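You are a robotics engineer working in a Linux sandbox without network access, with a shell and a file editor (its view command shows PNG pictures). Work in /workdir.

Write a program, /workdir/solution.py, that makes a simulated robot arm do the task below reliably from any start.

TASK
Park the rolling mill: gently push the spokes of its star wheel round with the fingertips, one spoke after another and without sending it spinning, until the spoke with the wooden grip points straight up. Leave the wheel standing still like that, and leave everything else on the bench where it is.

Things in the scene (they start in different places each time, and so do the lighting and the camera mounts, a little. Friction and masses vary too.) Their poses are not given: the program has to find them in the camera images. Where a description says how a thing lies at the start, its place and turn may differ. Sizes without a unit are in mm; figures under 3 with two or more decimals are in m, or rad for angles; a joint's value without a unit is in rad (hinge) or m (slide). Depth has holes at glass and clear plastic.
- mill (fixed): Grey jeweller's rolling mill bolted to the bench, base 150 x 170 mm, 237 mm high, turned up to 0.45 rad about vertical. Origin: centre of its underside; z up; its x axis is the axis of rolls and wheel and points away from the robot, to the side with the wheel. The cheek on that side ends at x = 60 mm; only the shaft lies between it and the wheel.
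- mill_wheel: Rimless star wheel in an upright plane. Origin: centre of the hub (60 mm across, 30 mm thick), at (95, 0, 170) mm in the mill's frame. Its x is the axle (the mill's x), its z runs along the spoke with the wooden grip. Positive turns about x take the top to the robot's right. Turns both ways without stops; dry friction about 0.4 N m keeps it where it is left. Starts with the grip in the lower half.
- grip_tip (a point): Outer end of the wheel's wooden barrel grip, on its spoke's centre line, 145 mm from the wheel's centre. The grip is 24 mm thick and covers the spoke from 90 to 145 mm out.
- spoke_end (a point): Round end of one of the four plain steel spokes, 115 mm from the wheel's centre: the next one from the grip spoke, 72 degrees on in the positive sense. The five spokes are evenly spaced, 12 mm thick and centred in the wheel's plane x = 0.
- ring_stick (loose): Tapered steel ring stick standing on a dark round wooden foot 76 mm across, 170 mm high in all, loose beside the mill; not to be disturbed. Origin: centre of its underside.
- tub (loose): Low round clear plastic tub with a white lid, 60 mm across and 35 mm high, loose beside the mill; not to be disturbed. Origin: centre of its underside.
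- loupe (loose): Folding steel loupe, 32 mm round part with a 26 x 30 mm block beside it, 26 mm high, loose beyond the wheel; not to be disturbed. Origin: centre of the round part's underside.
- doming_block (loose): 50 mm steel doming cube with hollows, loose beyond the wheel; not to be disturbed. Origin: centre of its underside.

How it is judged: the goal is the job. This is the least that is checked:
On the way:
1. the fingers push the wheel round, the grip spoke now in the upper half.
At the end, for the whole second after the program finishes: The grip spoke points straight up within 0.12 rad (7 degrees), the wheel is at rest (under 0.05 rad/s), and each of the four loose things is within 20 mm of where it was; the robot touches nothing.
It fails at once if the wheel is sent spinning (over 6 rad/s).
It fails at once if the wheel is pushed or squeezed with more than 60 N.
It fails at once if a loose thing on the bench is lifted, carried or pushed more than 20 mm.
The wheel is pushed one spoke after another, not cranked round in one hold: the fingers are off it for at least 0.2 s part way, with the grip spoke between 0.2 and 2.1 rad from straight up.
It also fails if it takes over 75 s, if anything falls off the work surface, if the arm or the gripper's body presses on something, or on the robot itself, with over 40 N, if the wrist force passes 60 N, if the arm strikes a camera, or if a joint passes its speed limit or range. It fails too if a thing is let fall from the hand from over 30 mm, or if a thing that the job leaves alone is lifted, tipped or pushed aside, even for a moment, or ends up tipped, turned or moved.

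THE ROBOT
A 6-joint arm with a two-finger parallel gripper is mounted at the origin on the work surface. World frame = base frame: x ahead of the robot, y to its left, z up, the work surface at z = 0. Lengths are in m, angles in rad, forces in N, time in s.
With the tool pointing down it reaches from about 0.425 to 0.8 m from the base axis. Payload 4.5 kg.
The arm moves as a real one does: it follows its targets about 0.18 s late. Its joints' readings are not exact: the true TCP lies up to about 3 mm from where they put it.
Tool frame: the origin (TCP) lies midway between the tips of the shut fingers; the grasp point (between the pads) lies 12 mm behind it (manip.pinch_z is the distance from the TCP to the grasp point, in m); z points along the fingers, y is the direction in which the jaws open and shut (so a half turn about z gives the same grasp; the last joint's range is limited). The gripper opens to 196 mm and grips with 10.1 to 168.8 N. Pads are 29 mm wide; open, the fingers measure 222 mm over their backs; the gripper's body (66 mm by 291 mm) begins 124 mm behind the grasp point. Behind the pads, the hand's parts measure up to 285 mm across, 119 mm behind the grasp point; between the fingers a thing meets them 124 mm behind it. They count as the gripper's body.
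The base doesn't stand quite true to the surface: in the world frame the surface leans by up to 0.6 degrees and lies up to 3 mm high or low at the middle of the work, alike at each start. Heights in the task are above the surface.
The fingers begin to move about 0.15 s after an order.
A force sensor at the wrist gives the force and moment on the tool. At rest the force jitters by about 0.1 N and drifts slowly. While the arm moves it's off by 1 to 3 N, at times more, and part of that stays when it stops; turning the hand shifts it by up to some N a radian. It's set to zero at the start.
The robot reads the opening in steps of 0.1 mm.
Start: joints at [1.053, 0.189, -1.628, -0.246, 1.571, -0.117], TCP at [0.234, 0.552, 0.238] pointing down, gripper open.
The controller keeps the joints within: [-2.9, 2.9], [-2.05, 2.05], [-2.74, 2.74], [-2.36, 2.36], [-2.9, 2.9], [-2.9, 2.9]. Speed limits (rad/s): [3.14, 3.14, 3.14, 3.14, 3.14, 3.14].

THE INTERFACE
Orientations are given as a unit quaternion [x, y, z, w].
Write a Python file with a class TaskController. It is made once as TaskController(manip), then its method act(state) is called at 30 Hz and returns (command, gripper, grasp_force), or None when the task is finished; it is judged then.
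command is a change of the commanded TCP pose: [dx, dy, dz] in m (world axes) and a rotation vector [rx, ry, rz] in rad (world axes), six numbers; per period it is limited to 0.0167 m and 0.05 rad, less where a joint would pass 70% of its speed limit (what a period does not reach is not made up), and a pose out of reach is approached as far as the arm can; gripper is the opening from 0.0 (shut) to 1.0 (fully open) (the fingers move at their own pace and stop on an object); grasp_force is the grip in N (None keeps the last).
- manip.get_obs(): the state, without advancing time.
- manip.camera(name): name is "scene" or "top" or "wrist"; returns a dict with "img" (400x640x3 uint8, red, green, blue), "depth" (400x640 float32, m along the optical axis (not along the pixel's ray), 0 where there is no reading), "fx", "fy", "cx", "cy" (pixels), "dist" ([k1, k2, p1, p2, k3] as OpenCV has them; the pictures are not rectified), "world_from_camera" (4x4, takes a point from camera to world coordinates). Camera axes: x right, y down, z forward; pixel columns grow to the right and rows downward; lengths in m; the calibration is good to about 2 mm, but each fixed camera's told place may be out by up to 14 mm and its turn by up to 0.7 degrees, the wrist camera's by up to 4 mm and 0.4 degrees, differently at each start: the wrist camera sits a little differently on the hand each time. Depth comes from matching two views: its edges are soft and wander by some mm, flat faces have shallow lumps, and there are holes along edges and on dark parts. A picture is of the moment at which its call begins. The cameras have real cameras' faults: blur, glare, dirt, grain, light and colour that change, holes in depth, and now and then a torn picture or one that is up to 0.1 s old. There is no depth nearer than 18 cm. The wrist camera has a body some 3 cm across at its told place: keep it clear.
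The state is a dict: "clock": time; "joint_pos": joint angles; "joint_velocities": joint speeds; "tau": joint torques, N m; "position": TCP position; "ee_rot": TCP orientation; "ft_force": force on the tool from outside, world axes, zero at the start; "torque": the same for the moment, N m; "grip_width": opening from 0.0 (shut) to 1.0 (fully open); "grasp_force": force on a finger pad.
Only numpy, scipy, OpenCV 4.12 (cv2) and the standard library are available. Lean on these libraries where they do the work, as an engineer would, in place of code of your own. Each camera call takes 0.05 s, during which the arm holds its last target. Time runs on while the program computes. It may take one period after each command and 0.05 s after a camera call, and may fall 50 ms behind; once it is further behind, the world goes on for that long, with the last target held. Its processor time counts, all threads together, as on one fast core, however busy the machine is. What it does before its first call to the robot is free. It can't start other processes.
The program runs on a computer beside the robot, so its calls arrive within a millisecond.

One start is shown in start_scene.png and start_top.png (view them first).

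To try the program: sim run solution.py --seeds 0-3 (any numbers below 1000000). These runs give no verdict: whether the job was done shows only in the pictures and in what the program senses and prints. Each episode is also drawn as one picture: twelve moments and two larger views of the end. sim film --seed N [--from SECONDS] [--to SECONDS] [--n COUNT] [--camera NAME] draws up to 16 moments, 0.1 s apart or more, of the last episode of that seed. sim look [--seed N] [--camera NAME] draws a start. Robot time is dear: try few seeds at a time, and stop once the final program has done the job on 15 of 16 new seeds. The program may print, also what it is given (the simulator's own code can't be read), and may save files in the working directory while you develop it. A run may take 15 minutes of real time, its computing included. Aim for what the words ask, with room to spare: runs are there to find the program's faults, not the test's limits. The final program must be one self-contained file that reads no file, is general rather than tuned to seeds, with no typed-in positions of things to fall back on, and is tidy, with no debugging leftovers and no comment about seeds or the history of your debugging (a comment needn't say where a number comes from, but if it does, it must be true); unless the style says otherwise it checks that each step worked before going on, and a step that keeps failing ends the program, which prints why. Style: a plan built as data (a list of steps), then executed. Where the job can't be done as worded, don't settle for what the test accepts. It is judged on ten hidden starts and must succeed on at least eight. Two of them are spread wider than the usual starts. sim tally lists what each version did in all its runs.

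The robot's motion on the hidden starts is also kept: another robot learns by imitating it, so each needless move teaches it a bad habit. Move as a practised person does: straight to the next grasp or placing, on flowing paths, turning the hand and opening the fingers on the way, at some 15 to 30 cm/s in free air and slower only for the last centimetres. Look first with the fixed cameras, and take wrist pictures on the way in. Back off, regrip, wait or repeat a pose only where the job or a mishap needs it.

View /workdir/start_scene.png

View /workdir/start_top.png

```bash
cd /workdir; ls -la; sim --help; sim run --help; sim look --help; sim film --help; nproc; python3 -V; python3 -c "import matplotlib; print(matplotlib.__version__)"
```

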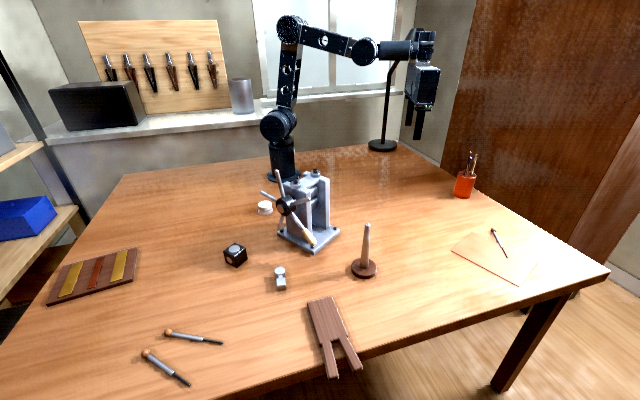

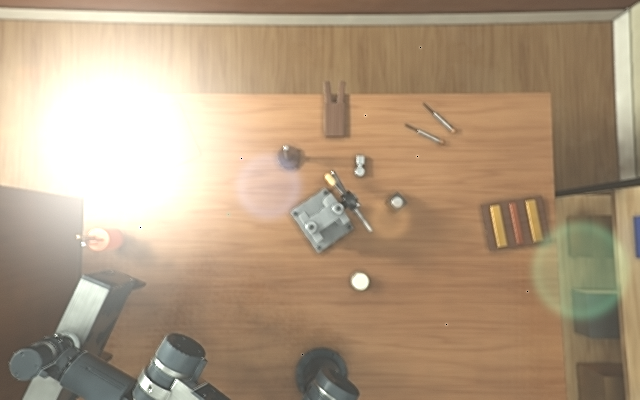

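```text
total 696
drwxr-xr-x  3 agent agent   4096 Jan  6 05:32 .
drwxr-xr-x 23 root  root    4096 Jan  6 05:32 ..
drwxr-xr-x  2 agent agent   4096 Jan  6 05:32 pics
-rw-r--r--  1 agent agent 409605 Jan  1  1970 start_scene.png
-rw-r--r--  1 agent agent 283101 Jan  1  1970 start_top.png
usage: sim [-h] {run,look,film,tally} ...

positional arguments:
  {run,look,film,tally}

options:
  -h, --help            show this help message and exit
usage: sim run [-h] [--seeds SEEDS] [--film] program

positional arguments:
  program

options:
  -h, --help     show this help message and exit
  --seeds SEEDS
  --film
usage: sim look [-h] [--seed SEED] [--camera CAMERA]

options:
  -h, --help       show this help message and exit
  --seed SEED
  --camera CAMERA
usage: sim film [-h] [--seed SEED] [--from START] [--to STOP] [--n N]
                [--camera CAMERA]

options:
  -h, --help       show this help message and exit
  --seed SEED
  --from START
  --to STOP
  --n N
  --camera CAMERA
4
Python 3.13.15
Traceback (most recent call last):
  File "<string>", line 1, in <module>
    import matplotlib; print(matplotlib.__version__)
    ^^^^^^^^^^^^^^^^^
ModuleNotFoundError: No module named 'matplotlib'
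```

```bash
cd /workdir; mkdir -p dev data; cat > dev/grab.py <<'E'
import numpy as np, pickle, os, time
class TaskController:
    def __init__(s, manip):
        s.m=manip
        print([a for a in dir(manip) if not a.startswith('_')], manip.pinch_z)
    def act(s, st):
        d={n:s.m.camera(n) for n in ('scene','top','wrist')}
        d['scene2']=s.m.camera('scene'); d['top2']=s.m.camera('top')
        d['st']=st
        k=len([f for f in os.listdir('/workdir/data') if f.startswith('g')])
        pickle.dump(d,open(f'/workdir/data/g{k}.pkl','wb'))
        print(k,st)
        for n in ('scene','top','wrist'):
            print(n,{a:b for a,b in d[n].items() if a not in('img','depth')})
        return None
E
time sim run dev/grab.py --seeds 0-3; ls pics data; sim tally
```

```text
seed 0: ran (1.55 s)
  peaks (forces smoothed over 0.04 s; joint_speed as a share of its limit): {'wrist_N': 0.04, 'joint_speed': 0.0}
  printed:
    ['MotionError', 'camera', 'get_obs', 'pinch_z'] 0.0115
    1 {'clock': 0.0, 'joint_pos': array([ 1.05298422,  0.18887237, -1.62797875, -0.24561262,  1.57079816,
           -0.11703342]), 'joint_velocities': array([ 0.00024196, -0.00109398, -0.0007097 , -0.00029122, -0.00076042,
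           -0.0001429 ]), 'tau': array([ 3.04361978e-01, -4.29619179e+01,  3.13253069e+01, -8.25097655e+00,
           -6.17200041e-05,  2.49957469e-02]), 'position': array([0.23401991, 0.55234824, 0.23836992]), 'ee_rot': array([ 8.33707195e-01,  5.52206722e-01, -1.97725608e-04,  9.89102889e-05]), 'ft_force': array([0., 0., 0.]), 'torque': array([-3.10852018e-05, -4.37378720e-04,  2.64574936e-04]), 'grasp_force': 0.0, 'grip_width': 0.9998727735368957}
    scene {'fx': 275.22222222222223, 'fy': 275.22222222222223, 'cx': 319.5, 'cy': 199.5, 'dist': array([-0.0033,  0.0014,  0.    ,  0.    ,  0.    ]), 'world_from_camera': array([[ 0.32238987,  0.50872518, -0.79828783,  1.25392692],
           [ 0.94654864, -0.16388589,  0.27782563, -0.19922863],
           [ 0.01050879, -0.84518643, -0.53436828,  0.64076383],
           [ 0.        ,  0.        ,  0.        ,  1.        ]])}
    top {'fx': 404.4, 'fy': 404.4, 'cx': 310.3, 'cy': 203.7, 'dist': array([0.0579, 0.    , 0.    , 0.    , 0.    ]), 'world_from_camera': array([[-1.30390884e-02, -9.94413930e-01,  1.04742150e-01,
             4.44317234e-01],
           [-9.99914132e-01,  1.28302816e-02, -2.66710294e-03,
             3.42072503e-02],
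           [ 1.30833304e-03, -1.04767933e-01, -9.94495836e-01,
             1.37447110e+00],
           [ 0.00000000e+00,  0.00000000e+00,  0.00000000e+00,
             1.00000000e+00]])}
    wrist {'fx': 388.8, 'fy': 388.44, 'cx': 320.45, 'cy': 201.48, 'dist': array([-0.05332,  0.06138, -0.0001 ,  0.00027, -0.02009]), 'world_from_camera': array([[ 0.92101889, -0.38055387, -0.08308398,  0.25156716],
           [-0.38951565, -0.90054371, -0.19312841,  0.62682125],
           [-0.001325  ,  0.21023742, -0.97764946,  0.48314017],
           [ 0.        ,  0.        ,  0.        ,  1.        ]])}
seed 1: ran (1.55 s)
  peaks (forces smoothed over 0.04 s; joint_speed as a share of its limit): {'wrist_N': 0.04, 'joint_speed': 0.0}
  printed:
    ['MotionError', 'camera', 'get_obs', 'pinch_z'] 0.0115
    3 {'clock': 0.0, 'joint_pos': array([ 1.05299981,  0.18888665, -1.62800048, -0.24562813,  1.57080256,
           -0.1169922 ]), 'joint_velocities': array([-3.40238065e-04, -6.83575877e-04, -5.85527001e-04,  2.41322849e-05,
            8.59642674e-04,  5.91691257e-04]), 'tau': array([  0.31788976, -43.04372036,  31.35618204,  -8.24171233,
             0.06887284,   0.05813511]), 'position': array([0.23400811, 0.55234911, 0.23835348]), 'ee_rot': array([ 8.33714271e-01,  5.52196035e-01, -2.07863451e-04,  1.01575583e-04]), 'ft_force': array([0., 0., 0.]), 'torque': array([0.00506947, 0.00337945, 0.00191023]), 'grasp_force': 0.0, 'grip_width': 0.9998727735368957}
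    scene {'fx': 275.22222222222223, 'fy': 275.22222222222223, 'cx': 319.5, 'cy': 199.5, 'dist': array([-0.0033,  0.0014,  0.    ,  0.    ,  0.    ]), 'world_from_camera': array([[ 0.35134291,  0.47739132, -0.80539164,  1.26049644],
           [ 0.93613615, -0.16589994,  0.31004246, -0.21831597],
           [ 0.01439716, -0.86288744, -0.50519103,  0.59477579],
           [ 0.        ,  0.        ,  0.        ,  1.        ]])}
    top {'fx': 404.4, 'fy': 404.4, 'cx': 310.3, 'cy': 203.7, 'dist': array([0.0579, 0.    , 0.    , 0.    , 0.    ]), 'world_from_camera': array([[-0.01975232, -0.99324616,  0.11433242,  0.41681691],
           [-0.99977019,  0.02057505,  0.00602027,  0.04780296],
           [-0.008332  , -0.11418723, -0.99342431,  1.38898745],
           [ 0.        ,  0.        ,  0.        ,  1.        ]])}
    wrist {'fx': 388.8, 'fy': 388.44, 'cx': 320.45, 'cy': 201.48, 'dist': array([-0.05332,  0.06138, -0.0001 ,  0.00027, -0.02009]), 'world_from_camera': array([[ 0.92101889, -0.38055387, -0.08308398,  0.25156529],
           [-0.38951565, -0.90054371, -0.19312841,  0.6268223 ],
           [-0.001325  ,  0.21023742, -0.97764946,  0.48313962],
           [ 0.        ,  0.        ,  0.        ,  1.        ]])}
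seed 2: ran (1.55 s)
  peaks (forces smoothed over 0.04 s; joint_speed as a share of its limit): {'wrist_N': 0.04, 'joint_speed': 0.0}
  printed:
    ['MotionError', 'camera', 'get_obs', 'pinch_z'] 0.0115
    2 {'clock': 0.0, 'joint_pos': array([ 1.05302078,  0.18888718, -1.62799045, -0.24561407,  1.5707856 ,
           -0.1169797 ]), 'joint_velocities': array([-0.00044523, -0.00120922,  0.00066878,  0.00036293,  0.0004517 ,
           -0.00076196]), 'tau': array([ 3.04586080e-01, -4.30987089e+01,  3.13228691e+01, -8.25222015e+00,
            5.59873233e-03, -4.48930646e-02]), 'position': array([0.23400094, 0.55235088, 0.23835527]), 'ee_rot': array([ 8.33711930e-01,  5.52199568e-01, -2.06076619e-04,  1.10174320e-04]), 'ft_force': array([0., 0., 0.]), 'torque': array([-7.78220865e-05,  7.36482955e-04,  5.55376974e-04]), 'grasp_force': 0.0, 'grip_width': 0.9998727735368957}
    scene {'fx': 275.22222222222223, 'fy': 275.22222222222223, 'cx': 319.5, 'cy': 199.5, 'dist': array([-0.0033,  0.0014,  0.    ,  0.    ,  0.    ]), 'world_from_camera': array([[ 0.30685426,  0.50179144, -0.80873099,  1.27082309],
           [ 0.9516777 , -0.17270371,  0.25393501, -0.18663085],
           [-0.01224843, -0.84757228, -0.5305386 ,  0.61871373],
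           [ 0.        ,  0.        ,  0.        ,  1.        ]])}
    top {'fx': 404.4, 'fy': 404.4, 'cx': 310.3, 'cy': 203.7, 'dist': array([0.0579, 0.    , 0.    , 0.    , 0.    ]), 'world_from_camera': array([[ 0.01310118, -0.99344329,  0.1135728 ,  0.43516143],
           [-0.9996467 , -0.0156399 , -0.02149109,  0.06093564],
           [ 0.02312645, -0.11325112, -0.99329721,  1.40335789],
           [ 0.        ,  0.        ,  0.        ,  1.        ]])}
    wrist {'fx': 388.8, 'fy': 388.44, 'cx': 320.45, 'cy': 201.48, 'dist': array([-0.05332,  0.06138, -0.0001 ,  0.00027, -0.02009]), 'world_from_camera': array([[ 0.92101889, -0.38055387, -0.08308398,  0.25156355],
           [-0.38951565, -0.90054371, -0.19312841,  0.62682262],
           [-0.001325  ,  0.21023742, -0.97764946,  0.48313932],
           [ 0.        ,  0.        ,  0.        ,  1.        ]])}
seed 3: ran (1.55 s)
  peaks (forces smoothed over 0.04 s; joint_speed as a share of its limit): {'wrist_N': 0.04, 'joint_speed': 0.0}
  printed:
    ['MotionError', 'camera', 'get_obs', 'pinch_z'] 0.0115
    0 {'clock': 0.0, 'joint_pos': array([ 1.05300567,  0.18888438, -1.62800602, -0.24561584,  1.57082353,
           -0.11700041]), 'joint_velocities': array([-0.00058387, -0.00041134,  0.00022554,  0.00053052, -0.00022475,
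           -0.00056425]), 'tau': array([ 2.52374349e-01, -4.31910950e+01,  3.13088152e+01, -8.18223359e+00,
            3.50361707e-02, -8.90308163e-03]), 'position': array([0.23399611, 0.55234854, 0.23834916]), 'ee_rot': array([ 8.33710386e-01,  5.52201897e-01, -2.19535869e-04,  9.57261510e-05]), 'ft_force': array([0., 0., 0.]), 'torque': array([-0.00399091,  0.00062509,  0.00304237]), 'grasp_force': 0.0, 'grip_width': 0.9998727735368957}
    scene {'fx': 275.22222222222223, 'fy': 275.22222222222223, 'cx': 319.5, 'cy': 199.5, 'dist': array([-0.0033,  0.0014,  0.    ,  0.    ,  0.    ]), 'world_from_camera': array([[ 0.31714772,  0.50563173, -0.80234275,  1.27263724],
           [ 0.94835869, -0.17421983,  0.26507216, -0.20026442],
           [-0.00575512, -0.84497574, -0.53477366,  0.62058328],
           [ 0.        ,  0.        ,  0.        ,  1.        ]])}
    top {'fx': 404.4, 'fy': 404.4, 'cx': 310.3, 'cy': 203.7, 'dist': array([0.0579, 0.    , 0.    , 0.    , 0.    ]), 'world_from_camera': array([[ 0.02369437, -0.99640652,  0.08131808,  0.4472653 ],
           [-0.99971535, -0.02338861,  0.00471073,  0.04463526],
           [-0.00279189, -0.08140655, -0.99667707,  1.40266711],
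           [ 0.        ,  0.        ,  0.        ,  1.        ]])}
    wrist {'fx': 388.8, 'fy': 388.44, 'cx': 320.45, 'cy': 201.48, 'dist': array([-0.05332,  0.06138, -0.0001 ,  0.00027, -0.02009]), 'world_from_camera': array([[ 0.92101889, -0.38055387, -0.08308398,  0.2515664 ],
           [-0.38951565, -0.90054371, -0.19312841,  0.62682214],
           [-0.001325  ,  0.21023742, -0.97764946,  0.4831398 ],
           [ 0.        ,  0.        ,  0.        ,  1.        ]])}
4 run
data:
g0.pkl
g1.pkl
g2.pkl
g3.pkl

pics:
version 1, dev/grab.py: 4 runs, on seeds 0-3; peak wrist force 0 N, highest fall 0 mm, largest shift of a thing to be left alone 0 mm
The program as it stands hasn't run.

real	0m5.306s
user	0m0.016s
sys	0m0.015s
```

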